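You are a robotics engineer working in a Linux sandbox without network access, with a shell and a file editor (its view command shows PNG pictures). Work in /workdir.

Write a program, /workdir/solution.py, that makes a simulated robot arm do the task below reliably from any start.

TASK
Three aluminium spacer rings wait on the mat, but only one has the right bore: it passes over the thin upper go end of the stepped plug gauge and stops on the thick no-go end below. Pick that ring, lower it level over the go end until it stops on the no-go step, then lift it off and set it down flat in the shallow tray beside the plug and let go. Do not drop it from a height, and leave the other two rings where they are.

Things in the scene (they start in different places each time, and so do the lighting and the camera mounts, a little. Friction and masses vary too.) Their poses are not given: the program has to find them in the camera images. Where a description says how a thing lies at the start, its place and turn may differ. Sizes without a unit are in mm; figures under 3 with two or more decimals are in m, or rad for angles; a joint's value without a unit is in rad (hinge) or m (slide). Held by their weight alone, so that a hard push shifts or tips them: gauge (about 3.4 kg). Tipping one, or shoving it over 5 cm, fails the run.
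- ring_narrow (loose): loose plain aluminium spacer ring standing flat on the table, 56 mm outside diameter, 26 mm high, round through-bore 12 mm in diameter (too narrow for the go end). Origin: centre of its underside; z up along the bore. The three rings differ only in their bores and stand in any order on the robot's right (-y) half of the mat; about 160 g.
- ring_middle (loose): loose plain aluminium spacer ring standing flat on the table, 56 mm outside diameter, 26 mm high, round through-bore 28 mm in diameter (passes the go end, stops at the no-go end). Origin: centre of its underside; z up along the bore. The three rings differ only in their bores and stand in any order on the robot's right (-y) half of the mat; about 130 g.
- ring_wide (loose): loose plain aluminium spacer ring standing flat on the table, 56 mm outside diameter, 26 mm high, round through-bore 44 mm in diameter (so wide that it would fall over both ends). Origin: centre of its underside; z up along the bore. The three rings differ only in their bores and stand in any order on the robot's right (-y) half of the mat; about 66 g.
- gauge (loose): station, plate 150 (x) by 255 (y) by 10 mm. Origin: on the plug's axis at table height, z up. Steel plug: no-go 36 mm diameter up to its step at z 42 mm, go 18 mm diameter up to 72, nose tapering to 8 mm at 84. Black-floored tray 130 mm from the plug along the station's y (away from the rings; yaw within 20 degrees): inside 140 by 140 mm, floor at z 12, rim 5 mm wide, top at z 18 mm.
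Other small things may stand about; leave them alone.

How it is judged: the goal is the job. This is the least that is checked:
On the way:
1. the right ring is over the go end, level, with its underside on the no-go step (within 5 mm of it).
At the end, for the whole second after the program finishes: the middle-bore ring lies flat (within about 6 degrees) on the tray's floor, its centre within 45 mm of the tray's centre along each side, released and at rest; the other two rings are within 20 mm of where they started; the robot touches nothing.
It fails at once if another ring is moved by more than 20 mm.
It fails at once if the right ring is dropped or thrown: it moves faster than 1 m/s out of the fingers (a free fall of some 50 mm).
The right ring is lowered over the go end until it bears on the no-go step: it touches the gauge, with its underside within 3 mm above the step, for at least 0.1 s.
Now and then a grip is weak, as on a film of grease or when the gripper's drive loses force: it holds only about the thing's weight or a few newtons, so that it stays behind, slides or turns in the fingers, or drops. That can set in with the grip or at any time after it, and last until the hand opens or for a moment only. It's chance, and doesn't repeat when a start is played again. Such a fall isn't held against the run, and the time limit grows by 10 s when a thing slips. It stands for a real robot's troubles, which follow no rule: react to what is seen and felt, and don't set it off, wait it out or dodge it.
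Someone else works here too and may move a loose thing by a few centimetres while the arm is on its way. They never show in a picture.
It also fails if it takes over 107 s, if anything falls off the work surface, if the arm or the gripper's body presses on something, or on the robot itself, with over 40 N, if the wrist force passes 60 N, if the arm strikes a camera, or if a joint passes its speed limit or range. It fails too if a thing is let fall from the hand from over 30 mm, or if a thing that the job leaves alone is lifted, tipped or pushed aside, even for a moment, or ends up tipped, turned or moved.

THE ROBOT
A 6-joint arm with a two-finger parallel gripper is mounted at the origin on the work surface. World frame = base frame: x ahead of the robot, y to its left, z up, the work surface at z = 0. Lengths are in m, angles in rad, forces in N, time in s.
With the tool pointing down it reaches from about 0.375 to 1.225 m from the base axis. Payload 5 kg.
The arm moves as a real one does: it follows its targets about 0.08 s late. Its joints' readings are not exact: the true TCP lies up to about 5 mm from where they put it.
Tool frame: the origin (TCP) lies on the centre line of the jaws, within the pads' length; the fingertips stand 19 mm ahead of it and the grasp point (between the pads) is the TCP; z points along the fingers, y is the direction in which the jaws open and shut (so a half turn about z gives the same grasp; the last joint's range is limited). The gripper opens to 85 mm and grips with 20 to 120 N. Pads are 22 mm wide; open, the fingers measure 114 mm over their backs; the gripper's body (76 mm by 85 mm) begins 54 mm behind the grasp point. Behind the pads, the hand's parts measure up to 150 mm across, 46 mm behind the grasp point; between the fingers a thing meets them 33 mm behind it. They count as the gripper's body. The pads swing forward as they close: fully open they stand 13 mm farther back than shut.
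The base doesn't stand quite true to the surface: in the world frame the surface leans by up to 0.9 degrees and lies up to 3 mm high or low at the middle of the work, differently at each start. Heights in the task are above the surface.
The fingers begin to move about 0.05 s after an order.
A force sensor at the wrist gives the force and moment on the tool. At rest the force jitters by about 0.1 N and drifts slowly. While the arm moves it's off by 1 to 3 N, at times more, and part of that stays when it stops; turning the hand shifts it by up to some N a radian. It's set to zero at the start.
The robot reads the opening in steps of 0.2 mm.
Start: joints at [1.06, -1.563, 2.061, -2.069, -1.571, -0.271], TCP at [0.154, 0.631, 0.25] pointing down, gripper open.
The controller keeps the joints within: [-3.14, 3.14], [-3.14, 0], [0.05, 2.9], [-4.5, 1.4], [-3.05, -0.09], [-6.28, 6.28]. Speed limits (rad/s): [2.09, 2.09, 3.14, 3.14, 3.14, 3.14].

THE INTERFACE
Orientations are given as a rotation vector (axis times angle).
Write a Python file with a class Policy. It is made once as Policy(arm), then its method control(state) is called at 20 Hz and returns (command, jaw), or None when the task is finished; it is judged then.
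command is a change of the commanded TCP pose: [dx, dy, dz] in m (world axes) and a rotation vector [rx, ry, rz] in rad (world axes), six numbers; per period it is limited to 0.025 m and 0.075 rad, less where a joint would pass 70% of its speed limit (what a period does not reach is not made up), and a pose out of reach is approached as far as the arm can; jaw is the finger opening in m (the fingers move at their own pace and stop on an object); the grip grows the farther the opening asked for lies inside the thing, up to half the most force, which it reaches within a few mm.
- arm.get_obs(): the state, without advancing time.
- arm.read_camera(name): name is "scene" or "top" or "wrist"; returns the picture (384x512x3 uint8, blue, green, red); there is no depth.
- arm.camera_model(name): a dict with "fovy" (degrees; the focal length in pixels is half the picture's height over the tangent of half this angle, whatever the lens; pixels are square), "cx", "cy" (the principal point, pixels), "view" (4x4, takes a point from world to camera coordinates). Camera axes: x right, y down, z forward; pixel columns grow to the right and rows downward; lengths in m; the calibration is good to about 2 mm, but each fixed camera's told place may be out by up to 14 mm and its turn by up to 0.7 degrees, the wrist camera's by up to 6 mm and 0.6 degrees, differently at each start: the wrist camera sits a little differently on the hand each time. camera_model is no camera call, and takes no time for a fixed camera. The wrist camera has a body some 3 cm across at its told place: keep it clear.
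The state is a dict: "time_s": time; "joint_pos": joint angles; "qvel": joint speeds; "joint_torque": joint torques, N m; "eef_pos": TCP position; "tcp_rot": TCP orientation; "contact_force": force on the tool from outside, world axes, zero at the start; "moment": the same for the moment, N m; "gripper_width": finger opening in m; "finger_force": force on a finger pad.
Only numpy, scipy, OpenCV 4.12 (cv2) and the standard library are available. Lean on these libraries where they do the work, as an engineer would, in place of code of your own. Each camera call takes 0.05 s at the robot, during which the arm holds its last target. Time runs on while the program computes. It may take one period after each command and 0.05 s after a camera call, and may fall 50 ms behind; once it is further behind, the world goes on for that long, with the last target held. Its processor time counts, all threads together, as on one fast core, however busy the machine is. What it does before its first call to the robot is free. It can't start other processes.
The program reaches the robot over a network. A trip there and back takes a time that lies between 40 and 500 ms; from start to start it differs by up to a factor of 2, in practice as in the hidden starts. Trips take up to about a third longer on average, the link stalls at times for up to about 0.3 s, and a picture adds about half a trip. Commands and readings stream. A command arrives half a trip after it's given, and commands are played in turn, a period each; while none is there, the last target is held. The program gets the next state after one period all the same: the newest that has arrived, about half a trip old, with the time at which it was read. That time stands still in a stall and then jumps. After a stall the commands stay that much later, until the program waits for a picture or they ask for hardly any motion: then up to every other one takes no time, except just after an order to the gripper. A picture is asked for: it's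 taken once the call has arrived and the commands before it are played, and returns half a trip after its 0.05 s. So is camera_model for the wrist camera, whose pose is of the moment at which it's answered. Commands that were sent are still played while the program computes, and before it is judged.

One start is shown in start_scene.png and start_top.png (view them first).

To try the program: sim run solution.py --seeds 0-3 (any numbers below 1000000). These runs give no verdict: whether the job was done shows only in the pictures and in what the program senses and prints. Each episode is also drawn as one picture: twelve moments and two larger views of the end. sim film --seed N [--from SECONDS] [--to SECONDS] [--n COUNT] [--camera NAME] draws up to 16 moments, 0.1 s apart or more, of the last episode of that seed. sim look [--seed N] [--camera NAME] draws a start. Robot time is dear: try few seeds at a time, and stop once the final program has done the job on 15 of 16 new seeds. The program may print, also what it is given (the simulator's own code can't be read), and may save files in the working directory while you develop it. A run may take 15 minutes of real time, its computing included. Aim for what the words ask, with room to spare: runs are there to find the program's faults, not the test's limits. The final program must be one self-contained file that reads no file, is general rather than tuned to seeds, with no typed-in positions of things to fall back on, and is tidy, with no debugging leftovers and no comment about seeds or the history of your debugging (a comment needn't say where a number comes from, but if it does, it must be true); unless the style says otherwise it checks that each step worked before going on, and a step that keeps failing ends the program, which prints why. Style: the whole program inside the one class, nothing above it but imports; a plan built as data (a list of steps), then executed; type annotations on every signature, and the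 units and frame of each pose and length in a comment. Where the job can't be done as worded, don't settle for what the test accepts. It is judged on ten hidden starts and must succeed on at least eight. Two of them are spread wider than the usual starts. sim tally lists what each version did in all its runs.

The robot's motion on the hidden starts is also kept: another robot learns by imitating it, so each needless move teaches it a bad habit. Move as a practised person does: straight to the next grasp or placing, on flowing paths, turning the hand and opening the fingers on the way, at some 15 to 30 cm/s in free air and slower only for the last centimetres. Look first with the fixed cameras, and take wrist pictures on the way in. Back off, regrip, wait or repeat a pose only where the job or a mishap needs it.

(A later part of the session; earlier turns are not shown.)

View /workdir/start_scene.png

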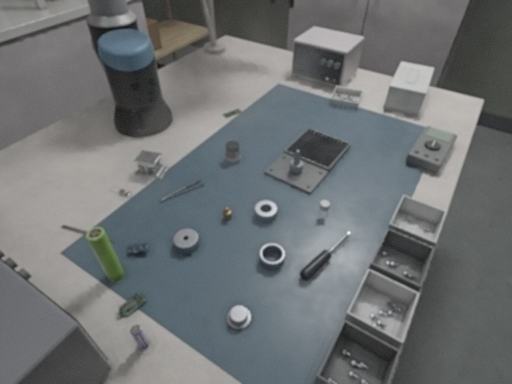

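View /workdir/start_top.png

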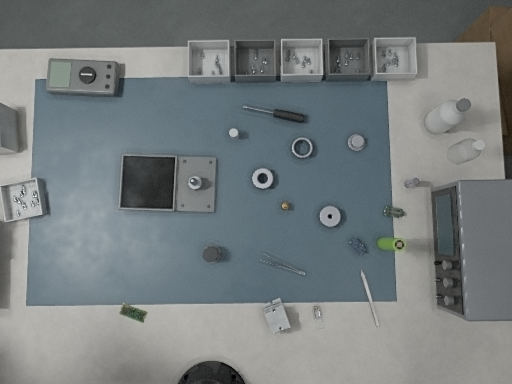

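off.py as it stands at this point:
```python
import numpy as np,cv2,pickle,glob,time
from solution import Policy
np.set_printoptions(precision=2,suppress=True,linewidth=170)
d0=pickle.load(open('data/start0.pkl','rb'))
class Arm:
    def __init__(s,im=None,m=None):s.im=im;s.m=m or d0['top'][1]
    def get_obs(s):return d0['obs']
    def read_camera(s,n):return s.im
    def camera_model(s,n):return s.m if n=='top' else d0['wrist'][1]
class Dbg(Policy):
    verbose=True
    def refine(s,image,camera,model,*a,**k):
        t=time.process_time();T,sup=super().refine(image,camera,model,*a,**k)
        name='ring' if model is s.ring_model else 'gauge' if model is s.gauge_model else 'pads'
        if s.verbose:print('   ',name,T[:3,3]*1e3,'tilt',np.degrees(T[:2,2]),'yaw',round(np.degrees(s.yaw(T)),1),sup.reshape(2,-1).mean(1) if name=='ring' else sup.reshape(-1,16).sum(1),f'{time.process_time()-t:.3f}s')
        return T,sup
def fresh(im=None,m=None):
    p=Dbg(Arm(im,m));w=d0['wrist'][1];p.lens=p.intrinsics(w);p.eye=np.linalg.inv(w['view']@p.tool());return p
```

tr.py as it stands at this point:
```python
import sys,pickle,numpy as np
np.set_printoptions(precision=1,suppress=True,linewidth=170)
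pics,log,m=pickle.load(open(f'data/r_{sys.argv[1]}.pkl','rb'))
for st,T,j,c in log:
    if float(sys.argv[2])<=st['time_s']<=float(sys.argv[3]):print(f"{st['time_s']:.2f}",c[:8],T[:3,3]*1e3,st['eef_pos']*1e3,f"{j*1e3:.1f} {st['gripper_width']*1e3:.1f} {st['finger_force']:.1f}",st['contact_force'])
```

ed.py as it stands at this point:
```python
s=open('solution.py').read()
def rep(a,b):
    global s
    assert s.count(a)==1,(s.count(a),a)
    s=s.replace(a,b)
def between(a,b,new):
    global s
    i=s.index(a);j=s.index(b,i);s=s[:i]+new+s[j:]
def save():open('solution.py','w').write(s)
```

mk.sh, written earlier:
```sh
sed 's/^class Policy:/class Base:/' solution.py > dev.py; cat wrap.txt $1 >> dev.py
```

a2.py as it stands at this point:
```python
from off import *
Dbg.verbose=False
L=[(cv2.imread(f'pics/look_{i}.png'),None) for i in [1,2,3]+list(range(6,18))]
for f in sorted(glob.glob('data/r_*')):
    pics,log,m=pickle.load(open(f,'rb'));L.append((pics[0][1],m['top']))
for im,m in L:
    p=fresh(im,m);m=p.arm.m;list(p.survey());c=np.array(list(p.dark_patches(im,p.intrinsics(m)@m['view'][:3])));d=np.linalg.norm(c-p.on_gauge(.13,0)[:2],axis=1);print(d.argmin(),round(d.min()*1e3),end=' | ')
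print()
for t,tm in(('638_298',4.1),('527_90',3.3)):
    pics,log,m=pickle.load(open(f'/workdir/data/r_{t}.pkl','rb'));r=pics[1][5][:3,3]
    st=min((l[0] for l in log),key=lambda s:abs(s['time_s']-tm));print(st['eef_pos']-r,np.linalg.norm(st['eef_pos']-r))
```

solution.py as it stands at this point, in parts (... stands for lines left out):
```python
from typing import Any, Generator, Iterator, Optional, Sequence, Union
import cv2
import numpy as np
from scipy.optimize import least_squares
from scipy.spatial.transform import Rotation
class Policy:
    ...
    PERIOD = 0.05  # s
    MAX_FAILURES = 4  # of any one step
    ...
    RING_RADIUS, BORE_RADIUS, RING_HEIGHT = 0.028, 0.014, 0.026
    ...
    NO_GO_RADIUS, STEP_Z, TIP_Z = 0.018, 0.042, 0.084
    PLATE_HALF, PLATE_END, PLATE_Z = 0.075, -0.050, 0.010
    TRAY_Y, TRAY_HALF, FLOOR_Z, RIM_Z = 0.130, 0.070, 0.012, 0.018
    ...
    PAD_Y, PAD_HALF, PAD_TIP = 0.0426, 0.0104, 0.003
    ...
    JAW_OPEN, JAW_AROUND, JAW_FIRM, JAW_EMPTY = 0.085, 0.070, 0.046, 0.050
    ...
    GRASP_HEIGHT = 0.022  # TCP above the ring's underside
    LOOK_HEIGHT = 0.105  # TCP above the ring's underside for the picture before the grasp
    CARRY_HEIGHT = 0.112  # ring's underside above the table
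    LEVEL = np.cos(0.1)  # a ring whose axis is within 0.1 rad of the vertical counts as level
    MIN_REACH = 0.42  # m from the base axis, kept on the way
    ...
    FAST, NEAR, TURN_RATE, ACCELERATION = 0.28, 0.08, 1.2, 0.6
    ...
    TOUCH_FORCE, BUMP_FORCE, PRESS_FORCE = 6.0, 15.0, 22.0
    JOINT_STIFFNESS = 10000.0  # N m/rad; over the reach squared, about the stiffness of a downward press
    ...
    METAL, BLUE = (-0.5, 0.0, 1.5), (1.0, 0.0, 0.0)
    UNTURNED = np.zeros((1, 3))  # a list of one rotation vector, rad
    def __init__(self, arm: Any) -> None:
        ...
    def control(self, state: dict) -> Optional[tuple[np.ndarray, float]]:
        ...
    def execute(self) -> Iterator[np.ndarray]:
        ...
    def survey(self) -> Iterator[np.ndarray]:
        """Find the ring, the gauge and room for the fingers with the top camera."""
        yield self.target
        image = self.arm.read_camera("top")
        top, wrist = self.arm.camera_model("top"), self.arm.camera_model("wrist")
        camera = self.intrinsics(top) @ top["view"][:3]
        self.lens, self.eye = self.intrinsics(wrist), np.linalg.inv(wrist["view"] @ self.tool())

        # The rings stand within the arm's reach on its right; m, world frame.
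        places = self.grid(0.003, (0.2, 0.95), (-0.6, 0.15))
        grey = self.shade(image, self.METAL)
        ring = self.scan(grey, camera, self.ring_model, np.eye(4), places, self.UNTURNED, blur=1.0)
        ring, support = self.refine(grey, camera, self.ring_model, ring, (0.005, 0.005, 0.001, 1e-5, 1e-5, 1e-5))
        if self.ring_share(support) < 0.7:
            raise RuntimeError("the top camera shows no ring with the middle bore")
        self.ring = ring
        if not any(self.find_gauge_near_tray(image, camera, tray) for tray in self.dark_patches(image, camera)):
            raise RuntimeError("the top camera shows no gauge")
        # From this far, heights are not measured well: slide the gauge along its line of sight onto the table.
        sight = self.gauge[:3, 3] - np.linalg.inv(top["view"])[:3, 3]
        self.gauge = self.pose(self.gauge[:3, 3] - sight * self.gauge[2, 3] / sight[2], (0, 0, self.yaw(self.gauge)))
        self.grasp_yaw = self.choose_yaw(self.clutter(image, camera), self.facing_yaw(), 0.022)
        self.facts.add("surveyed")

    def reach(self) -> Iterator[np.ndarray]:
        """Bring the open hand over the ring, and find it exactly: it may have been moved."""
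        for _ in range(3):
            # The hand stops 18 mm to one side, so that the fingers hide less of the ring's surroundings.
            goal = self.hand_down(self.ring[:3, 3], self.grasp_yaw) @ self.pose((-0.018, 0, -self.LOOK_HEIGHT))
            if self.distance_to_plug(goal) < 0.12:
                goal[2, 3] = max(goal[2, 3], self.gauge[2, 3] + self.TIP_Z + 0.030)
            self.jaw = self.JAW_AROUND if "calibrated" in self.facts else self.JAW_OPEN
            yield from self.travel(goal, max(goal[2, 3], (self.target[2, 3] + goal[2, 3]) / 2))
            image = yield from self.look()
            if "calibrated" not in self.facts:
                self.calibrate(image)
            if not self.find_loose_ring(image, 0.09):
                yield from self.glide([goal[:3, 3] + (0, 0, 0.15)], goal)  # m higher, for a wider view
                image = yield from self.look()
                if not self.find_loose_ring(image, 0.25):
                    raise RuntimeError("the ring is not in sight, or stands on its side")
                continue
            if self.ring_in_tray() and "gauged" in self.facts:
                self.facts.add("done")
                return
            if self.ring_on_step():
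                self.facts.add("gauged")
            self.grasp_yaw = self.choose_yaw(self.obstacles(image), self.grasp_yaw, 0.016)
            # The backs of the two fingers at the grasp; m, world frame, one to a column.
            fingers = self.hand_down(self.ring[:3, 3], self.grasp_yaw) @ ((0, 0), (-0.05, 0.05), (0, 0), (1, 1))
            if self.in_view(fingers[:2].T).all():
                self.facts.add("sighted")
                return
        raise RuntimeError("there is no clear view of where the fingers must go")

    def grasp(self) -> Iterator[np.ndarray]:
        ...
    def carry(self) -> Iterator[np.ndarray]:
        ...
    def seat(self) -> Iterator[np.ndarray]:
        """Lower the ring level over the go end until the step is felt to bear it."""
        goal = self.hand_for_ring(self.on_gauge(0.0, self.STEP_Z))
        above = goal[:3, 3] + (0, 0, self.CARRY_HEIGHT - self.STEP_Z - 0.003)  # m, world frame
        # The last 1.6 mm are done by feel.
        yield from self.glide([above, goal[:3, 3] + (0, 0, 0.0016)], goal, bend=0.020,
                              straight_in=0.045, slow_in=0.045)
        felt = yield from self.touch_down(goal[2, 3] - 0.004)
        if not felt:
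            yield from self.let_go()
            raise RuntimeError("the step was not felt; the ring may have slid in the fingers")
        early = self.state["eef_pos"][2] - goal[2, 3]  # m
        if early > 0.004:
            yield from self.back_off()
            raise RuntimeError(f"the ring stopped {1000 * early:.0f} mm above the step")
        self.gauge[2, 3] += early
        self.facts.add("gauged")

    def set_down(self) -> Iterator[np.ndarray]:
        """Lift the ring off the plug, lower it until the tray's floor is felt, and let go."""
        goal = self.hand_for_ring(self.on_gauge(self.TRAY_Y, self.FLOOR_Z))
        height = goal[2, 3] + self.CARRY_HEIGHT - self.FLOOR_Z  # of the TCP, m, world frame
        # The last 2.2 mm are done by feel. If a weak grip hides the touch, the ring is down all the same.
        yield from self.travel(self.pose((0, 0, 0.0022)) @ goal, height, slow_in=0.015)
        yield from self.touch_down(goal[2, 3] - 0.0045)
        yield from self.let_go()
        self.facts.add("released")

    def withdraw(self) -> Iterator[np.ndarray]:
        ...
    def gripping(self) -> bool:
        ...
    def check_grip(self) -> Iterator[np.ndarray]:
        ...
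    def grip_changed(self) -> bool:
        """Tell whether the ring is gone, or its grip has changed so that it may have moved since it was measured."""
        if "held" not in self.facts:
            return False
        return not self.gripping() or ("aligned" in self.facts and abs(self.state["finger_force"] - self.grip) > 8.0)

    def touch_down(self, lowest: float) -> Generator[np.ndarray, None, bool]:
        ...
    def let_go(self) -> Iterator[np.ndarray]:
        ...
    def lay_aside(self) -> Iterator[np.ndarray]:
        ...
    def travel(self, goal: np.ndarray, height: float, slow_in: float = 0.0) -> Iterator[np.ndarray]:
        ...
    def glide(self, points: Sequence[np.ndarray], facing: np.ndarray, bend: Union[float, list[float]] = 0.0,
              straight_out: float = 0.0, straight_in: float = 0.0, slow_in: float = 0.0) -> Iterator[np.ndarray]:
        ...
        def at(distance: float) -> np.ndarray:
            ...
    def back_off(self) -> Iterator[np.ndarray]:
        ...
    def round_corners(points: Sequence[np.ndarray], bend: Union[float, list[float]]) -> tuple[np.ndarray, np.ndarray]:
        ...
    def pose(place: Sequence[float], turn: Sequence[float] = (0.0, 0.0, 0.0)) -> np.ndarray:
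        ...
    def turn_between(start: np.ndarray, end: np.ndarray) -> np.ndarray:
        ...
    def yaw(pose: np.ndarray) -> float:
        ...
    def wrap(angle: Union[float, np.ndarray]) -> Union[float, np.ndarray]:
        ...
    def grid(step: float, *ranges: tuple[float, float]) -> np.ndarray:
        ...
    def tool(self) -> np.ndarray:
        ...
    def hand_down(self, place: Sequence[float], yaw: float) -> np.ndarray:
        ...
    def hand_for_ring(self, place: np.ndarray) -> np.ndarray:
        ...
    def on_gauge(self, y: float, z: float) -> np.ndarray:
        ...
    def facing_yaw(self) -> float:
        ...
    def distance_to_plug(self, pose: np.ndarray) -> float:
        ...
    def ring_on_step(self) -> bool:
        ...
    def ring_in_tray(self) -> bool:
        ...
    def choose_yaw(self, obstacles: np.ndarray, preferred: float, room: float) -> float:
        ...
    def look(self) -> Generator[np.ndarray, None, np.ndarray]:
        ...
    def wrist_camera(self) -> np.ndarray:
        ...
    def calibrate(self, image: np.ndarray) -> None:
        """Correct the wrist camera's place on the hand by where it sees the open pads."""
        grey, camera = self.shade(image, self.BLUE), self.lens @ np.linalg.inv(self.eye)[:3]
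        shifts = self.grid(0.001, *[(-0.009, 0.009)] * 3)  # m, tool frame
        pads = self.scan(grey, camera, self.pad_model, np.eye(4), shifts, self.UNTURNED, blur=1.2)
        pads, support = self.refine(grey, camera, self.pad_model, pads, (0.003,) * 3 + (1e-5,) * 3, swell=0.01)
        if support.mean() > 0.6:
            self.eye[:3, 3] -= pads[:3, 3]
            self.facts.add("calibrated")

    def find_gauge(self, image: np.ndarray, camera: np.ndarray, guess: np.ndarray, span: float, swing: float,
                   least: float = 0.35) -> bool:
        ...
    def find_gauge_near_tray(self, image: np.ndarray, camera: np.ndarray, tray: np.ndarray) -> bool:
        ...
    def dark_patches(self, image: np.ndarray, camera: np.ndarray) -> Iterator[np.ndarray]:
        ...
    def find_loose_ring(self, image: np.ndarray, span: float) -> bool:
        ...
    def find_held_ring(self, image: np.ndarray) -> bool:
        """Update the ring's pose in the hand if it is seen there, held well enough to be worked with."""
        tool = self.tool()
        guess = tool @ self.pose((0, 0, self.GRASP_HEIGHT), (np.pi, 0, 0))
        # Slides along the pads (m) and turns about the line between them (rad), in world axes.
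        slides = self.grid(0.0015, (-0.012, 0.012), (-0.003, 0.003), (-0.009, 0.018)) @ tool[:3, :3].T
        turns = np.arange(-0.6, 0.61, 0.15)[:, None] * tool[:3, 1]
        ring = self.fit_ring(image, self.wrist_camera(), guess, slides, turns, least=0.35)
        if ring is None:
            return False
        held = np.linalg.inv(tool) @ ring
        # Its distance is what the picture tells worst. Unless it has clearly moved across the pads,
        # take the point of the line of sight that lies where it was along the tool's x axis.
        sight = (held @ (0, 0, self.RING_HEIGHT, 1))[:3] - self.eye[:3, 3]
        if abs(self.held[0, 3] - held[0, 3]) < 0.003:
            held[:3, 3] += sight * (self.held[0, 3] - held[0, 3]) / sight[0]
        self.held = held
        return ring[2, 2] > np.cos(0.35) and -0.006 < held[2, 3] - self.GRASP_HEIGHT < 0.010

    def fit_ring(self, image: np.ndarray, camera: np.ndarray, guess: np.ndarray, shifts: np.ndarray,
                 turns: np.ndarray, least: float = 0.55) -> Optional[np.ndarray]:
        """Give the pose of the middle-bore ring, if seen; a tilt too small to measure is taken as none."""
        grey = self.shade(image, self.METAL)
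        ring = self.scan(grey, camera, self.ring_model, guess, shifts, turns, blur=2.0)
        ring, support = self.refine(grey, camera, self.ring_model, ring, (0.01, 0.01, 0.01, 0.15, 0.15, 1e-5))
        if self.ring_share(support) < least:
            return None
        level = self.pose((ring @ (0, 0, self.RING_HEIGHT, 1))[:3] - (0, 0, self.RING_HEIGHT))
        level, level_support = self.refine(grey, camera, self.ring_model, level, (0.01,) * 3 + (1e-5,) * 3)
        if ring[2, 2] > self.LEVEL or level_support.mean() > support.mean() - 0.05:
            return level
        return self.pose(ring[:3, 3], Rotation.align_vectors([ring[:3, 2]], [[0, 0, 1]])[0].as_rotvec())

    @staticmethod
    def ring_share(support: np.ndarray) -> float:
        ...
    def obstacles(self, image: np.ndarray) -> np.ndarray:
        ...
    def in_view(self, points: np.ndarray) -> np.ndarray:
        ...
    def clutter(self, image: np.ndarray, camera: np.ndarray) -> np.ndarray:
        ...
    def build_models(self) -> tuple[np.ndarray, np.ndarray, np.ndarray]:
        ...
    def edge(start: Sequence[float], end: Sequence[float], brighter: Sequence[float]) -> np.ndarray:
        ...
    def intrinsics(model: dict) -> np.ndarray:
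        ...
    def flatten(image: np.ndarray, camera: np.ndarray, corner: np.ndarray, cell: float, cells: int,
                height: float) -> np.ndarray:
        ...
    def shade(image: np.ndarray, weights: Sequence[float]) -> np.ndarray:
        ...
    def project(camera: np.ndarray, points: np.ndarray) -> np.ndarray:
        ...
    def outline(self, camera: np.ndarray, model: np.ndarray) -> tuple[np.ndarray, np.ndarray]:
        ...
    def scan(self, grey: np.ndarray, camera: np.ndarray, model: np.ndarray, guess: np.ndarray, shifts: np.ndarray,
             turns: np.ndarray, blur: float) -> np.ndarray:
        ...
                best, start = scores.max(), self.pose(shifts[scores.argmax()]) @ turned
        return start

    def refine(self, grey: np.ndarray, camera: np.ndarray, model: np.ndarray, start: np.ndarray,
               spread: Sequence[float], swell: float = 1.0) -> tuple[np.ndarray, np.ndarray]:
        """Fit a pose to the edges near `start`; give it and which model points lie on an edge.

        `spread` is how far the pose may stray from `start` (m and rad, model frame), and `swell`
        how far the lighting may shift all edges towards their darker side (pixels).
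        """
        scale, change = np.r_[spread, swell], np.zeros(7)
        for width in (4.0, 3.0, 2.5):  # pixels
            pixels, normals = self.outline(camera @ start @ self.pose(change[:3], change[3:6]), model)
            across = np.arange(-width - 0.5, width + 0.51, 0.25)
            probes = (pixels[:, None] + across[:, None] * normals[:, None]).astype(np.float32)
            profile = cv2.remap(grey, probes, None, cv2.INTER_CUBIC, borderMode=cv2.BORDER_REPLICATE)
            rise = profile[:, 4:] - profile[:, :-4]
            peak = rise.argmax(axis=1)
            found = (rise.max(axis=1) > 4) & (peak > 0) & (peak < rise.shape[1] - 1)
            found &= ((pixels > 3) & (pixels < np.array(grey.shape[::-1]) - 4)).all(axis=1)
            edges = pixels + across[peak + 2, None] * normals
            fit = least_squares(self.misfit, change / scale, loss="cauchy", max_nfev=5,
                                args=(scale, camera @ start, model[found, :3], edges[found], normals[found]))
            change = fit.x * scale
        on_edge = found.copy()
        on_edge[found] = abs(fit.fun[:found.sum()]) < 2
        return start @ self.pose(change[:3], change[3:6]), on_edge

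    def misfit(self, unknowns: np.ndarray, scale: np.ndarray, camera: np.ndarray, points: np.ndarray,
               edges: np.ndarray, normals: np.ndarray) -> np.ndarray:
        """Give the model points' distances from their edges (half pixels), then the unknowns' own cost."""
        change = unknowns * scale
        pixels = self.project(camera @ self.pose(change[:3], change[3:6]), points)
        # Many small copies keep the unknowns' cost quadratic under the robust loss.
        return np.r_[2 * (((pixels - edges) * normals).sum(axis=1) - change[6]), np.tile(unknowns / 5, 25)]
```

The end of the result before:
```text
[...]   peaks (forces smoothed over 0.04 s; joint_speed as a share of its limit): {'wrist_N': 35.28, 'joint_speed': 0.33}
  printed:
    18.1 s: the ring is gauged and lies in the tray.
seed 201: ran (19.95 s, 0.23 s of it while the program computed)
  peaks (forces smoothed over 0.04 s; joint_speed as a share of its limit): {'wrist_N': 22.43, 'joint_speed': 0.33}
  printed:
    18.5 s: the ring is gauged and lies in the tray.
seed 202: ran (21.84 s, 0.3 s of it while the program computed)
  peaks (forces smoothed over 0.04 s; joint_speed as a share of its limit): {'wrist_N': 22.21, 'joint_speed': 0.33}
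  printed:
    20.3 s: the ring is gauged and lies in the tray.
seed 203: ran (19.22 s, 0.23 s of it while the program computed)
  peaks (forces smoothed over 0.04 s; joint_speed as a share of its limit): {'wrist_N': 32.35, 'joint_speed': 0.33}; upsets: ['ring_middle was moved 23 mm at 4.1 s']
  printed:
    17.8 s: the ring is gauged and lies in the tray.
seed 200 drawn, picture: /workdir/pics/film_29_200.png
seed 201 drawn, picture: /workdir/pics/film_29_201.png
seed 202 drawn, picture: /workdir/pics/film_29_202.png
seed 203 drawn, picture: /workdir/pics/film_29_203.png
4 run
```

```bash
cd /workdir; sim run solution.py --seeds 204-207 | grep -v drawn; sim run solution.py --seeds 208-211 | grep -v drawn
```

```text
seed 204: ran (19.22 s, 0.25 s of it while the program computed)
  peaks (forces smoothed over 0.04 s; joint_speed as a share of its limit): {'wrist_N': 34.4, 'joint_speed': 0.33}
  printed:
    17.7 s: the ring is gauged and lies in the tray.
seed 205: ran (20.62 s, 0.23 s of it while the program computed)
  peaks (forces smoothed over 0.04 s; joint_speed as a share of its limit): {'wrist_N': 33.21, 'joint_speed': 0.33}; upsets: ['ring_middle was moved 21 mm at 3.9 s']
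  printed:
    19.2 s: the ring is gauged and lies in the tray.
seed 206: ran (17.84 s, 0.28 s of it while the program computed)
  peaks (forces smoothed over 0.04 s; joint_speed as a share of its limit): {'wrist_N': 26.95, 'joint_speed': 0.31}; upsets: ['ring_middle was moved 22 mm at 4.3 s']
  printed:
    16.4 s: the ring is gauged and lies in the tray.
seed 207: ran (18.82 s, 0.24 s of it while the program computed)
  peaks (forces smoothed over 0.04 s; joint_speed as a share of its limit): {'wrist_N': 31.08, 'joint_speed': 0.33}; upsets: ['ring_middle was moved 16 mm at 3.4 s']
  printed:
    17.3 s: the ring is gauged and lies in the tray.
4 run
seed 208: ran (20.19 s, 0.18 s of it while the program computed)
  peaks (forces smoothed over 0.04 s; joint_speed as a share of its limit): {'wrist_N': 33.68, 'joint_speed': 0.3}
  printed:
    18.7 s: the ring is gauged and lies in the tray.
seed 209: ran (18.29 s, 0.22 s of it while the program computed)
  peaks (forces smoothed over 0.04 s; joint_speed as a share of its limit): {'wrist_N': 50.74, 'joint_speed': 0.31}
  printed:
    16.9 s: the ring is gauged and lies in the tray.
seed 210: ran (20.67 s, 0.17 s of it while the program computed)
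  peaks (forces smoothed over 0.04 s; joint_speed as a share of its limit): {'wrist_N': 57.03, 'joint_speed': 0.38}; upsets: ['ring_middle was moved 23 mm at 4.7 s']
  printed:
    19.2 s: the ring is gauged and lies in the tray.
seed 211: ran (41.78 s, 0.29 s of it while the program computed)
  peaks (forces smoothed over 0.04 s; joint_speed as a share of its limit): {'wrist_N': 28.49, 'joint_speed': 0.33}; upsets: ['ring_middle was moved 22 mm at 4.1 s']
  printed:
    27.0 s: could not carry it to the station: the ring has turned or slid too far in the fingers
    40.3 s: the ring is gauged and lies in the tray.
4 run
```

```bash
cd /workdir; sh mk.sh; sim run dev.py --seeds 209-211 | grep -v drawn
```

```text
seed 209: ran (19.02 s, 0.13 s of it while the program computed)
  peaks (forces smoothed over 0.04 s; joint_speed as a share of its limit): {'wrist_N': 29.89, 'joint_speed': 0.31}
  printed:
    [0.00] survey the bench tcp [154.4 631.4 250.3] yaw 76 w 85.3 f 0.0
          ring [ 658.7 -243.6   -0.4] tilt [ 0. -0.] yaw 0 [100 100]
          gauge [569.8  75.1 -13.1] tilt [-0.  0.] yaw -20 [16 16 16 16 16 16 16 16 16 16 16]
    [0.00] reach for the ring tcp [154.4 631.4 250.3] yaw 76 w 85.3 f 0.0
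    TAG 659_244
          pads [-1.1 -1.6 -0.5] tilt [-0. -0.] yaw 0 [16 16 16 16  5 16]
          ring [ 658.7 -226.1    4. ] tilt [-0.9 -1.5] yaw 0 [ 95 100]
    [5.58] grasp the ring tcp [ 652.6 -260.6  104.6] yaw 70 w 84.9 f 0.0
    [7.39] carry it to the station tcp [ 658.3 -226.7   26.5] yaw 70 w 54.3 f 41.5
          gauge [566.   91.1   3.8] tilt [ 0.1 -0.2] yaw -20 [10 16  6 16  6 16 16  6  0  6  0]
          ring [559.7  53.6 113.6] tilt [ 2.4 -1.2] yaw 70 [62 95]
          held [ 0.  0. 22.] -> [ 0.   0.3 21.9] True
    [10.06] seat it on the no-go step tcp [560.4  52.2 134. ] yaw 70 w 53.8 f 63.2
          touch True -1.5 mm below start, 1.11s F [-9.   0.1 16.6] f 64.9
    [12.42] set it down in the tray tcp [565.8  91.   67.3] yaw 70 w 53.8 f 64.9
          touch True -2.8 mm below start, 1.57s F [-7.7 -2.2 13.7] f 64.6
    [16.21] withdraw and check tcp [609.4 213.6  36.8] yaw 70 w 64.4 f 0.0
          gauge [565.2  91.2   5.5] tilt [0.2 0.1] yaw -20 [ 0  0 13 14 14 14  8 16 16 12 16]
          ring [609.3 213.7  16. ] tilt [ 1.  -0.5] yaw 0 [100 100]
    17.6 s: the ring is gauged and lies in the tray.
seed 210: ran (20.65 s, 0.15 s of it while the program computed)
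  peaks (forces smoothed over 0.04 s; joint_speed as a share of its limit): {'wrist_N': 58.35, 'joint_speed': 0.39}; upsets: ['ring_middle was moved 23 mm at 4.7 s']
  printed:
    [0.00] survey the bench tcp [154.4 631.4 250.3] yaw 76 w 85.3 f 0.0
          ring [ 543.6 -292.    -0.3] tilt [ 0. -0.] yaw 0 [100 100]
          gauge [449.   82.7 -17.8] tilt [0.  0.1] yaw 5 [16 16 16 16 16 16 16 16 16 16 16]
    [0.00] reach for the ring tcp [154.4 631.4 250.3] yaw 76 w 85.3 f 0.0
    TAG 544_292
          pads [-4.6  3.1  2.8] tilt [-0. -0.] yaw 0 [ 4 16  3 16  0 16]
          ring [ 525.9 -286.3    0.7] tilt [ 0.9 -0.1] yaw 0 [92 97]
    [6.12] grasp the ring tcp [ 534.5 -307.5  104.7] yaw 60 w 84.9 f 0.0
    [7.90] carry it to the station tcp [ 526.2 -286.4   23.3] yaw 40 w 53.4 f 61.2
          gauge [451.1 100.   -2.4] tilt [ 0.1 -0. ] yaw 5 [15 16 11 16 10 16 16  3  0  4  0]
          ring [443.9  56.7 113.4] tilt [1.4 1. ] yaw 72 [55 87]
          held [-0. -0. 22.] -> [-0.   3.  19.2] True
    [10.78] seat it on the no-go step tcp [441.7  58.7 134. ] yaw 72 w 53.4 f 62.8
          touch True 1.0 mm below start, 0.50s F [-17.6   2.4  51.5] f 68.9
    [12.63] set it down in the tray tcp [448.4 100.9  59.9] yaw 72 w 53.4 f 68.9
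          touch True -2.6 mm below start, 2.57s F [-7.9 -3.2 17.8] f 64.9
    [17.48] withdraw and check tcp [437.3 230.4  30.6] yaw 72 w 61.8 f 0.0
          gauge [452.9  99.9  -0.9] tilt [0.  0.2] yaw 5 [ 1  0  8 14 11 12  2 16 16 16 16]
          ring [440.2 228.7  10.2] tilt [-0.4 -0.8] yaw 0 [100 100]
    19.1 s: the ring is gauged and lies in the tray.
seed 211: ran (20.77 s, 0.22 s of it while the program computed)
  peaks (forces smoothed over 0.04 s; joint_speed as a share of its limit): {'wrist_N': 26.45, 'joint_speed': 0.33}; upsets: ['ring_middle was moved 22 mm at 4.1 s']
  printed:
    [0.00] survey the bench tcp [154.4 631.4 250.3] yaw 76 w 85.3 f 0.0
          ring [ 397.6 -236.1   -0.4] tilt [-0. -0.] yaw 0 [100 100]
          gauge [468.8  58.2 -12. ] tilt [ 0.  -0.1] yaw 6 [16 16 16 16 16 16 16 16 16 16 16]
    [0.00] reach for the ring tcp [154.4 631.4 250.3] yaw 76 w 85.3 f 0.0
    TAG 398_236
          pads [ 1.8 -1.4  1.6] tilt [-0.  0.] yaw 0 [16 16 16 16 16  0]
          ring [ 432.7 -223.8   -2. ] tilt [-1.5  1.1] yaw 0 [97 95]
    [5.42] grasp the ring tcp [ 399.3 -254.1  104.6] yaw 96 w 84.9 f 0.0
    [7.10] carry it to the station tcp [ 431.7 -223.    22.1] yaw 96 w 54.5 f 55.9
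          gauge [481.   63.9   3.3] tilt [ 0.1 -0.3] yaw 5 [ 7 16  7 16  7 16 16  5  0  5  0]
          ring [469.5  35.4 113.9] tilt [1.5 1.3] yaw 95 [52 80]
          held [-0.  0. 22.] -> [-0.   0.9 23.5] True
    [9.70] seat it on the no-go step tcp [470.2  34.3 134. ] yaw 96 w 54.3 f 63.3
          touch True -4.5 mm below start, 3.38s F [-8.2  1.1 15.4] f 64.8
    [14.33] set it down in the tray tcp [480.3  63.5  65.6] yaw 96 w 54.3 f 64.8
          touch True -1.9 mm below start, 1.51s F [-10.  -2.  19.] f 65.1
    [17.95] withdraw and check tcp [468.5 193.2  36.7] yaw 96 w 59.1 f 0.0
          gauge [479.4  63.9   4.8] tilt [ 0.1 -0.4] yaw 5 [ 0  1 14 14 14 13  7 14 16 11 16]
          ring [468.8 193.2  15. ] tilt [0.1 0. ] yaw 0 [100  97]
    19.3 s: the ring is gauged and lies in the tray.
3 run
```

```bash
cd /workdir; cat > a6.py <<'E'
from off import *
rows=[]
for t in('544_292','398_236','659_244'):
    pics,log,m=pickle.load(open(f'data/r_{t}.pkl','rb'))
    n,im,o,eye,g,r,facts=pics[1];p=fresh();p.state=o;p.target=p.tool();p.calibrate(im)
    v=cv2.resize(im[170:330,170:450],None,fx=3,fy=3,interpolation=cv2.INTER_CUBIC)
    for u in p.project(p.lens@np.linalg.inv(p.eye)[:3],p.pad_model[:,:3]):cv2.circle(v,tuple(((u-[170,170]+.5)*3).astype(int).tolist()),1,(0,0,255),-1)
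    n,im,o,eye,g,r,facts=pics[2];p.state=o;p.target=p.tool();p.find_held_ring(im)
    w=cv2.resize(im[170:330,170:450],None,fx=3,fy=3,interpolation=cv2.INTER_CUBIC)
    for u in p.project(p.wrist_camera()@p.tool()@p.held,p.ring_model[:,:3]):cv2.circle(w,tuple(((u-[170,170]+.5)*3).astype(int).tolist()),1,(0,0,255),-1)
    rows.append(np.hstack([v,w]))
cv2.imwrite('v.png',np.vstack(rows))
E
python3 a6.py; python3 tr.py 544_292 7.3 8.2; sim film --seed 211 --from 8 --to 18 --n 4 >/dev/null
```

View /workdir/v.png

```bash
cd /workdir; ls -t pics | head -20
```

```text
    pads [-3.73  3.22  1.18] tilt [-0. -0.] yaw -0.0 [ 4 16  3  0 16 16] 0.053s
    ring [444.31  56.15 112.49] tilt [-0.19 -0.19] yaw 71.8 [0.65 0.65] 0.044s
    ring [444.44  57.37 113.92] tilt [0. 0.] yaw 0.0 [0.47 0.88] 0.045s
    pads [ 1.84 -1.42  1.71] tilt [-0.  0.] yaw 0.0 [16 16 16 16 16  0] 0.049s
    ring [471.33  32.65 111.63] tilt [-1.94  4.28] yaw 95.6 [0.4  0.75] 0.046s
    ring [470.15  35.29 113.13] tilt [-0.  0.] yaw -0.0 [0.75 0.65] 0.040s
    pads [-1.09 -1.65 -0.53] tilt [-0. -0.] yaw -0.0 [16 16 16 16  0 16] 0.038s
    ring [560.09  53.22 113.15] tilt [ 1.31 -1.01] yaw 70.2 [0.57 0.97] 0.033s
    ring [560.59  52.48 112.69] tilt [0. 0.] yaw -0.0 [0.53 0.93] 0.042s
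7.33 grasp th [ 526.2 -286.4   22.7] [ 526.2 -286.3   36.3] 58.0 69.9 0.0 [-0.6  0.1  0.5]
7.36 grasp th [ 526.2 -286.4   22.9] [ 526.2 -286.3   33.7] 56.5 69.9 0.0 [-0.3  0.1  0.7]
7.41 grasp th [ 526.2 -286.4   23.1] [ 526.2 -286.3   29.9] 55.0 69.9 0.0 [0.1 0.1 0.7]
7.46 grasp th [ 526.2 -286.4   23.3] [ 526.1 -286.3   26.7] 53.5 69.9 0.0 [ 0.7 -0.4 -0.5]
7.52 grasp th [ 526.2 -286.4   23.3] [ 526.1 -286.3   24.1] 46.0 69.9 0.0 [ 0.7 -0.1 -0.6]
7.57 grasp th [ 526.2 -286.4   23.3] [ 526.1 -286.2   23.1] 46.0 69.9 0.0 [-0.5  0.3 -0.3]
7.61 grasp th [ 526.2 -286.4   23.3] [ 526.1 -286.3   22.7] 46.0 67.6 0.0 [-0.3  0.1 -0.3]
7.66 grasp th [ 526.2 -286.4   23.3] [ 526.1 -286.3   22.6] 46.0 60.6 0.0 [-0.2  0.3 -0.3]
7.68 grasp th [ 526.2 -286.4   23.3] [ 526.2 -286.3   22.6] 46.0 59.3 0.0 [-0.3 -0.   0.1]
7.73 grasp th [ 526.2 -286.4   23.3] [ 526.2 -286.3   22.7] 46.0 58.0 0.0 [-0.2  0.2  0.2]
7.83 grasp th [ 526.2 -286.4   23.3] [ 526.2 -286.3   23. ] 46.0 55.1 0.0 [-0.2 -0.2 -0.1]
7.86 grasp th [ 526.2 -286.4   23.3] [ 526.3 -286.4   23.2] 46.0 54.2 26.0 [ 0.1 -0.6  3. ]
7.90 carry it [ 526.2 -286.4   23.6] [ 526.3 -286.5   23.3] 46.0 53.4 61.2 [-0.6  0.4  7.2]
7.97 carry it [ 526.2 -286.4   24.6] [ 526.4 -286.5   23.4] 46.0 53.4 63.0 [ 0.3 -0.6  1.5]
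8.02 carry it [ 526.2 -286.4   26.9] [ 526.4 -286.5   23.4] 46.0 53.4 63.0 [ 0.2 -0.6  1.8]
8.04 carry it [ 526.2 -286.4   30.5] [ 526.4 -286.5   23.4] 46.0 53.4 63.0 [ 0.2 -0.5  1.8]
8.09 carry it [ 526.2 -286.4   35.8] [ 526.4 -286.5   23.4] 46.0 53.4 63.0 [ 0.3 -0.6  1.9]
8.17 carry it [ 526.2 -286.4   42.5] [ 526.4 -286.5   23.4] 46.0 53.4 63.0 [ 0.1 -0.5  1.9]
```

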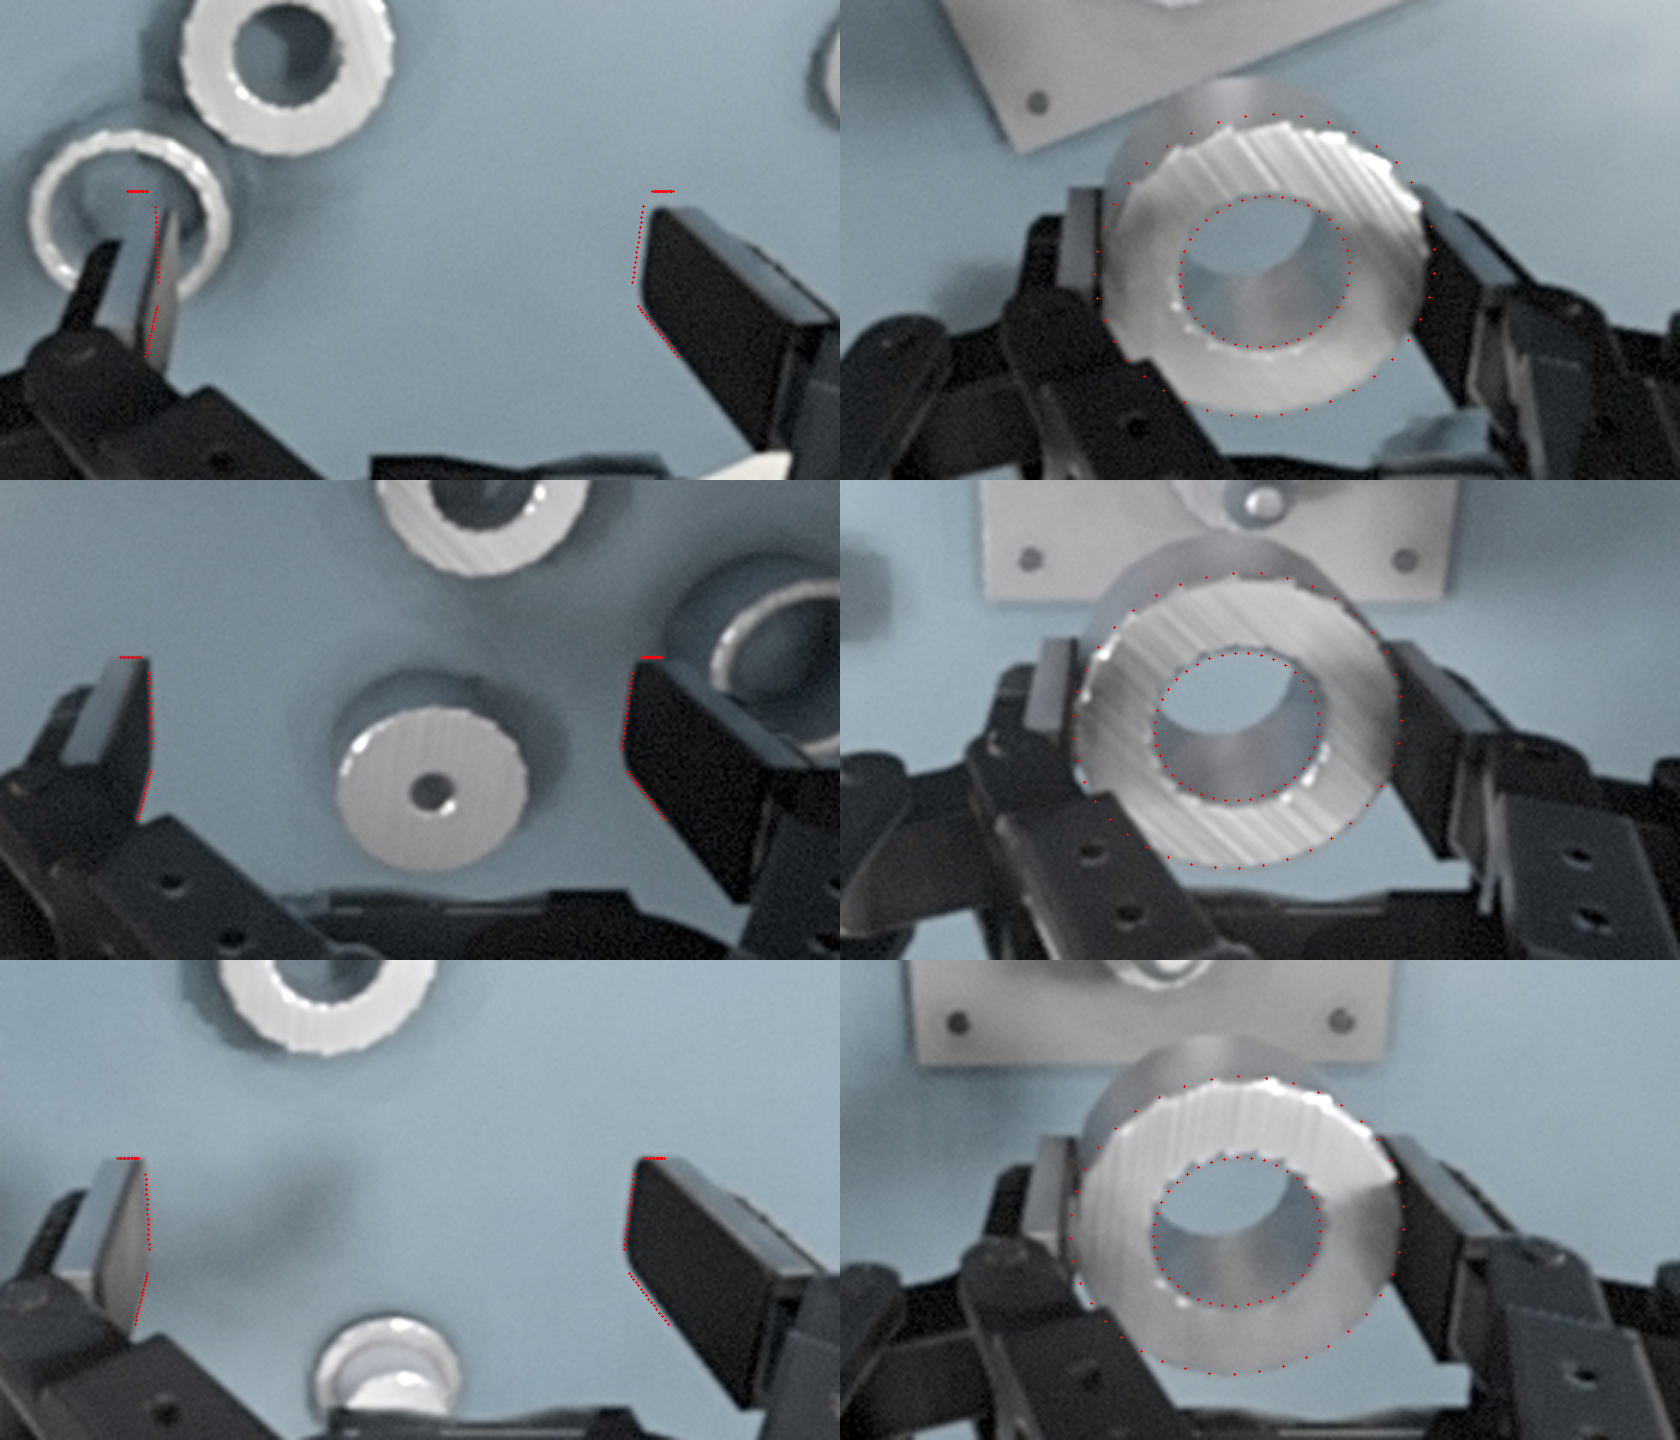

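```text
part_0_211.png
film_40_211.png
film_40_210.png
film_40_209.png
film_37_211.png
film_37_210.png
film_37_209.png
film_37_208.png
film_33_207.png
film_33_206.png
film_33_205.png
film_33_204.png
film_29_203.png
film_29_202.png
film_29_201.png
film_29_200.png
film_25_102.png
film_24_103.png
film_24_102.png
film_24_101.png
```

View /workdir/pics/film_37_211.png

```bash
cd /workdir; sim tally
```

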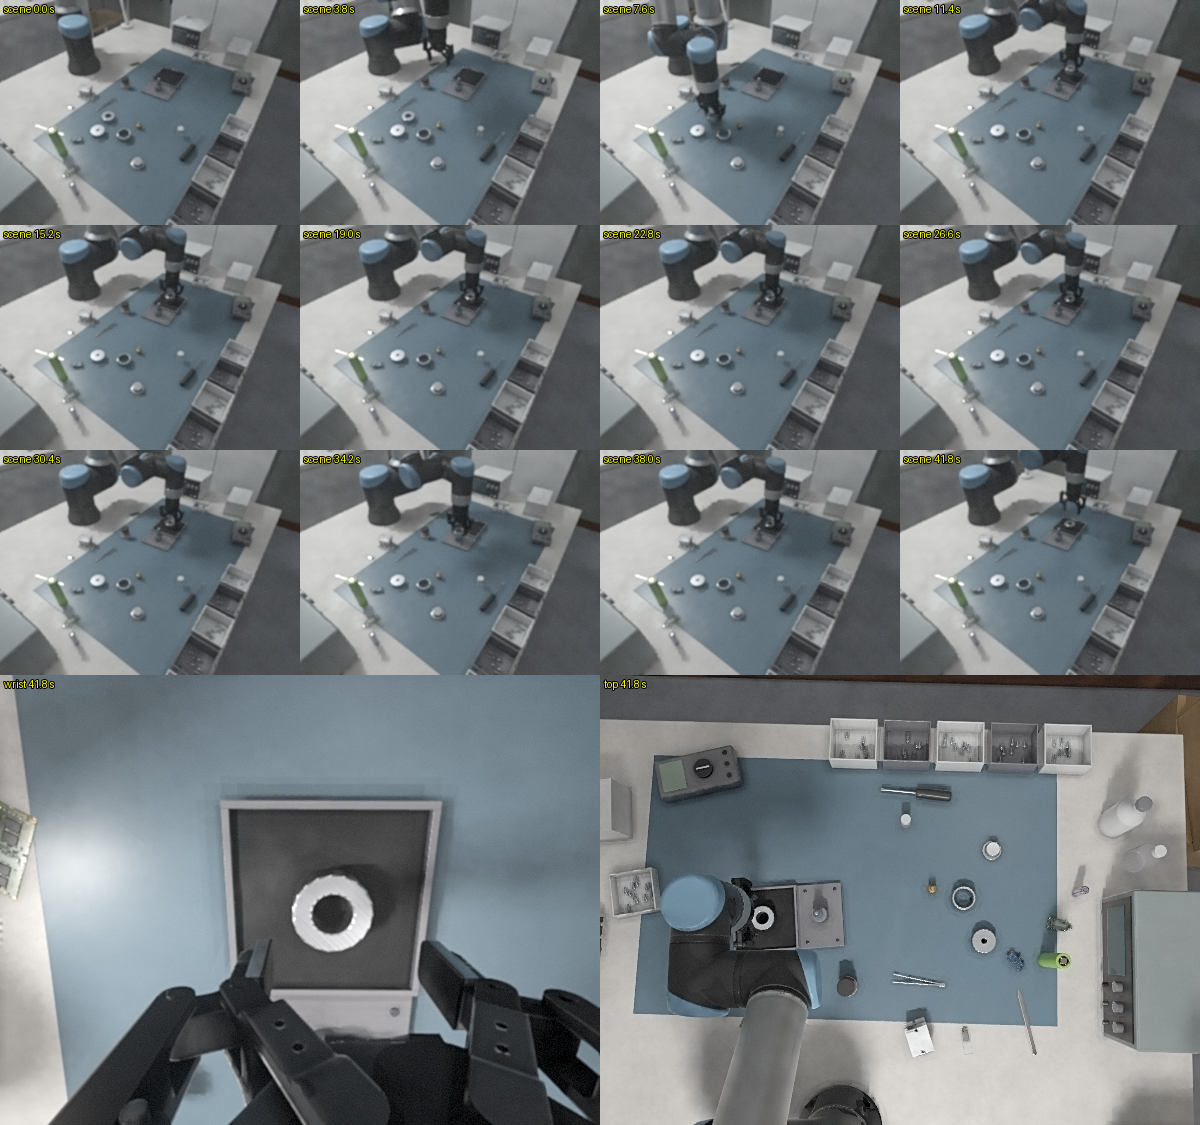

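```text
versions 1-2: 3 runs
version 3, probe2.py: 1 runs, on seeds 3; peak wrist force 56 N, highest fall 0 mm, largest shift of a thing to be left alone 0 mm
version 4, probe2.py: 1 runs, on seeds 4; peak wrist force 61 N, highest fall 0 mm, largest shift of a thing to be left alone 0 mm
version 5, dev.py: 2 runs, on seeds 4-5; peak wrist force 32 N, highest fall 0 mm, largest shift of a thing to be left alone 0 mm
version 6, dev.py: 6 runs, on seeds 6-11; peak wrist force 52 N, highest fall 0 mm, largest shift of a thing to be left alone 0 mm
version 7, dev.py: 4 runs, on seeds 8,12-14; peak wrist force 35 N, highest fall 0 mm, largest shift of a thing to be left alone 0 mm
version 8, dev.py: 1 runs, on seeds 15; peak wrist force 36 N, highest fall 0 mm, largest shift of a thing to be left alone 0 mm
version 9, dev.py: 1 runs, on seeds 16; peak wrist force 24 N, highest fall 1 mm, largest shift of a thing to be left alone 0 mm
version 10, dev.py: 1 runs, on seeds 17; peak wrist force 30 N, highest fall 0 mm, largest shift of a thing to be left alone 0 mm
version 11, solution.py: 4 runs, on seeds 100-103; peak wrist force 41 N, highest fall 0 mm, largest shift of a thing to be left alone 0 mm
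version 12, dev.py: 1 runs, on seeds 102; peak wrist force 42 N, highest fall 0 mm, largest shift of a thing to be left alone 0 mm
version 13, solution.py as it stands: 12 runs, on seeds 200-211; peak wrist force 57 N, highest fall 0 mm, largest shift of a thing to be left alone 0 mm
version 14, dev.py: 3 runs, on seeds 209-211; peak wrist force 58 N, highest fall 0 mm, largest shift of a thing to be left alone 0 mm
```

```bash
cd /workdir; python3 - <<'E'
from ed import *
rep("""np.linalg.inv(wrist["view"] @ self.tool())
""","""np.linalg.inv(wrist["view"] @ self.tool())
        self.calibrate(self.arm.read_camera("wrist"))
""")
rep('''"""Find the ring, the gauge and room for the fingers with the top camera."""''','''"""Find the ring, the gauge and room for the fingers with the top camera; calibrate the wrist camera."""''')
rep("""            self.jaw = self.JAW_AROUND if "calibrated" in self.facts else self.JAW_OPEN
""","""            self.jaw = max(self.jaw, self.JAW_AROUND)
""")
rep("""            if "calibrated" not in self.facts:
                self.calibrate(image)
""","")
rep("""            self.eye[:3, 3] -= pads[:3, 3]
            self.facts.add("calibrated")
""","""            self.eye[:3, 3] -= pads[:3, 3]
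        else:
            print("The pads are not seen clearly: the wrist camera is taken to be at its told place.")
""")
rep("spread: Sequence[float], swell: float = 1.0) ->","spread: Sequence[float], swell: float = 1.0, grain: float = 0.5) ->")
rep("""        `spread` is how far the pose may stray from `start` (m and rad, model frame), and `swell`
        how far the lighting may shift all edges towards their darker side (pixels).""",
"""        `spread` is how far the pose may stray from `start` (m and rad, model frame), `swell` how far
        the lighting may shift all edges towards their darker side, and `grain` how rough they are (pixels).""")
rep("for width in (4.0, 3.0, 2.5):  # pixels","for width in np.array((3.0, 2.0, 1.5)) + 2 * grain:  # pixels")
rep("args=(scale, camera @ start, model[found, :3], edges[found], normals[found]))","args=(scale, camera @ start, model[found, :3], edges[found], normals[found], grain))")
rep("edges: np.ndarray, normals: np.ndarray) -> np.ndarray:\n        \"\"\"Give the model points' distances from their edges (half pixels)","edges: np.ndarray, normals: np.ndarray, grain: float) -> np.ndarray:\n        \"\"\"Give the model points' distances from their edges (in grains)")
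rep("np.r_[2 * (((pixels - edges) * normals).sum(axis=1) - change[6]), np","np.r_[(((pixels - edges) * normals).sum(axis=1) - change[6]) / grain, np")
between("    def fit_ring(","        if ring[2, 2] > self.LEVEL or",
'''    def fit_ring(self, image: np.ndarray, camera: np.ndarray, guess: np.ndarray, shifts: np.ndarray,
                 turns: np.ndarray, least: float = 0.55, grain: float = 0.5) -> Optional[np.ndarray]:
        """Give the pose of the middle-bore ring, if seen; a tilt too small to measure is taken as none."""
        grey, model = self.shade(image, self.METAL), self.ring_model
        ring = self.scan(grey, camera, model, guess, shifts, turns, blur=2.0)
        ring, support = self.refine(grey, camera, model, ring, (0.01, 0.01, 0.01, 0.15, 0.15, 1e-5), grain=grain)
        level = self.pose((ring @ (0, 0, self.RING_HEIGHT, 1))[:3] - (0, 0, self.RING_HEIGHT))
        level, level_support = self.refine(grey, camera, model, level, (0.01,) * 3 + (1e-5,) * 3, grain=grain)
        if max(self.ring_share(support), self.ring_share(level_support)) < least:
            return None
''')
rep("slides, turns, least=0.35)","slides, turns, least=0.45, grain=1.0)")
rep("""        self.held = held
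        return ring[2, 2] > np.cos(0.35) and -0.006 < held[2, 3] - self.GRASP_HEIGHT < 0.010
""","""        slid = held[2, 3] - self.GRASP_HEIGHT  # m towards the fingertips
        if -0.003 < slid < 0:  # within the picture's error: expect the earlier contact
            held[2, 3] = self.GRASP_HEIGHT
        self.held = held
        return ring[2, 2] > np.cos(0.35) and -0.006 < slid < 0.010
""")
rep("The last 1.6 mm","The last 2.5 mm");rep("(0, 0, 0.0016)","(0, 0, 0.0025)")
rep("The last 2.2 mm","The last 2.8 mm");rep("(0, 0, 0.0022)","(0, 0, 0.0028)")
rep("touch_down(goal[2, 3] - 0.004)","touch_down(goal[2, 3] - 0.005)")
rep("self.grip) > 8.0","self.grip) > 6.0")
save()
E
cat > a7.py <<'E'
from off import *
import solution,re
src=open('solution.py').read().replace("-0.003 < slid < 0","False")
for g in ('0.5','1.0','1.5'):
    ns={};exec(src.replace("least=0.45, grain=1.0","least=0., grain="+g),ns);Z=[];S=[];TI=[]
    class P(ns['Policy']):
        def refine(s,*a,**k):
            T,sup=super().refine(*a,**k);s.L.append((s.ring_share(sup),np.degrees(np.arccos(min(1,T[2,2])))));return T,sup
    for f in sorted(glob.glob('data/r_*')):
        pics,log,m=pickle.load(open(f,'rb'))
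        n,im,o,eye,_,r,facts=[q for q in pics if 'held' in q[6]][0]
        p=P(Arm());p.L=[];p.lens=p.intrinsics(m['wrist']);p.eye=eye;p.state=o;p.target=p.tool();p.find_held_ring(im);Z.append(p.held[2,3]*1e3);S.append(max(l[0] for l in p.L));TI.append(p.L[0][1])
    print(g,np.array(Z).round(1),np.std(Z),'\n   ',np.array(S),'\n   ',np.array(TI).round(1))
Dbg.verbose=False
for i in range(18,30):
    p=fresh();e=p.eye.copy();p.calibrate(cv2.imread(f'pics/look_{i}.png'));print((e-p.eye)[:3,3]*1e3,end=' ')
E
python3 a7.py; awk 'length>120' solution.py
```

```text
0.5 [23.5 22.4 22.9 22.2 21.  21.3 21.9 19.2 22.2 22.8 23.1 22.1 22.  22.8 20.7 21.7 22.1 21.9] 0.9727146608378447 
    [0.53 0.68 0.8  0.68 0.62 0.65 0.8  0.55 0.62 0.7  0.6  0.7  0.7  0.6  0.75 0.72 0.7  0.62] 
    [2.  2.4 3.  3.3 0.2 1.5 1.3 1.7 2.7 3.2 3.2 0.9 2.7 1.4 2.6 2.3 3.  2.6]
1.0 [22.8 22.5 22.7 22.3 21.1 21.2 21.9 19.1 22.1 22.8 23.2 21.9 22.  22.8 20.8 21.7 21.9 22. ] 0.9399345460980992 
    [0.82 0.8  0.88 0.82 0.7  0.85 0.95 0.85 0.78 0.9  0.95 0.93 0.85 0.8  0.85 0.93 0.88 0.8 ] 
    [1.5 0.9 3.  4.3 0.6 1.3 1.2 1.5 1.1 2.7 3.  0.8 2.2 1.5 2.8 1.7 2.7 1.6]
1.5 [22.8 22.6 22.7 22.5 21.4 21.1 21.9 19.  21.8 22.8 23.2 21.9 22.  22.7 20.8 21.6 21.8 21.9] 0.9440566783138051 
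    [0.93 0.93 0.93 0.97 0.82 0.97 0.97 0.93 0.8  0.9  0.95 0.95 0.93 0.88 0.88 0.93 0.95 0.85] 
    [1.1 0.9 3.2 3.8 4.7 1.  0.9 0.9 1.6 2.8 2.7 0.9 1.6 1.5 2.8 1.6 2.7 1.8]
[ 0.73 -0.64  5.84] [3.92 0.81 3.41] [-0.49  1.08 -3.15] [-0.47 -2.37 -0.95] [-1.56 -2.77 -0.72] [-0.5   1.86 -0.26] [-3.93 -4.56  3.79] [-4.76  0.98  2.09] [ 1.44 -1.02 -2.59] [-0.19  2.47 -1.63] [-3.4   0.82  0.46] [ 0.27 -5.95 -2.47]
```

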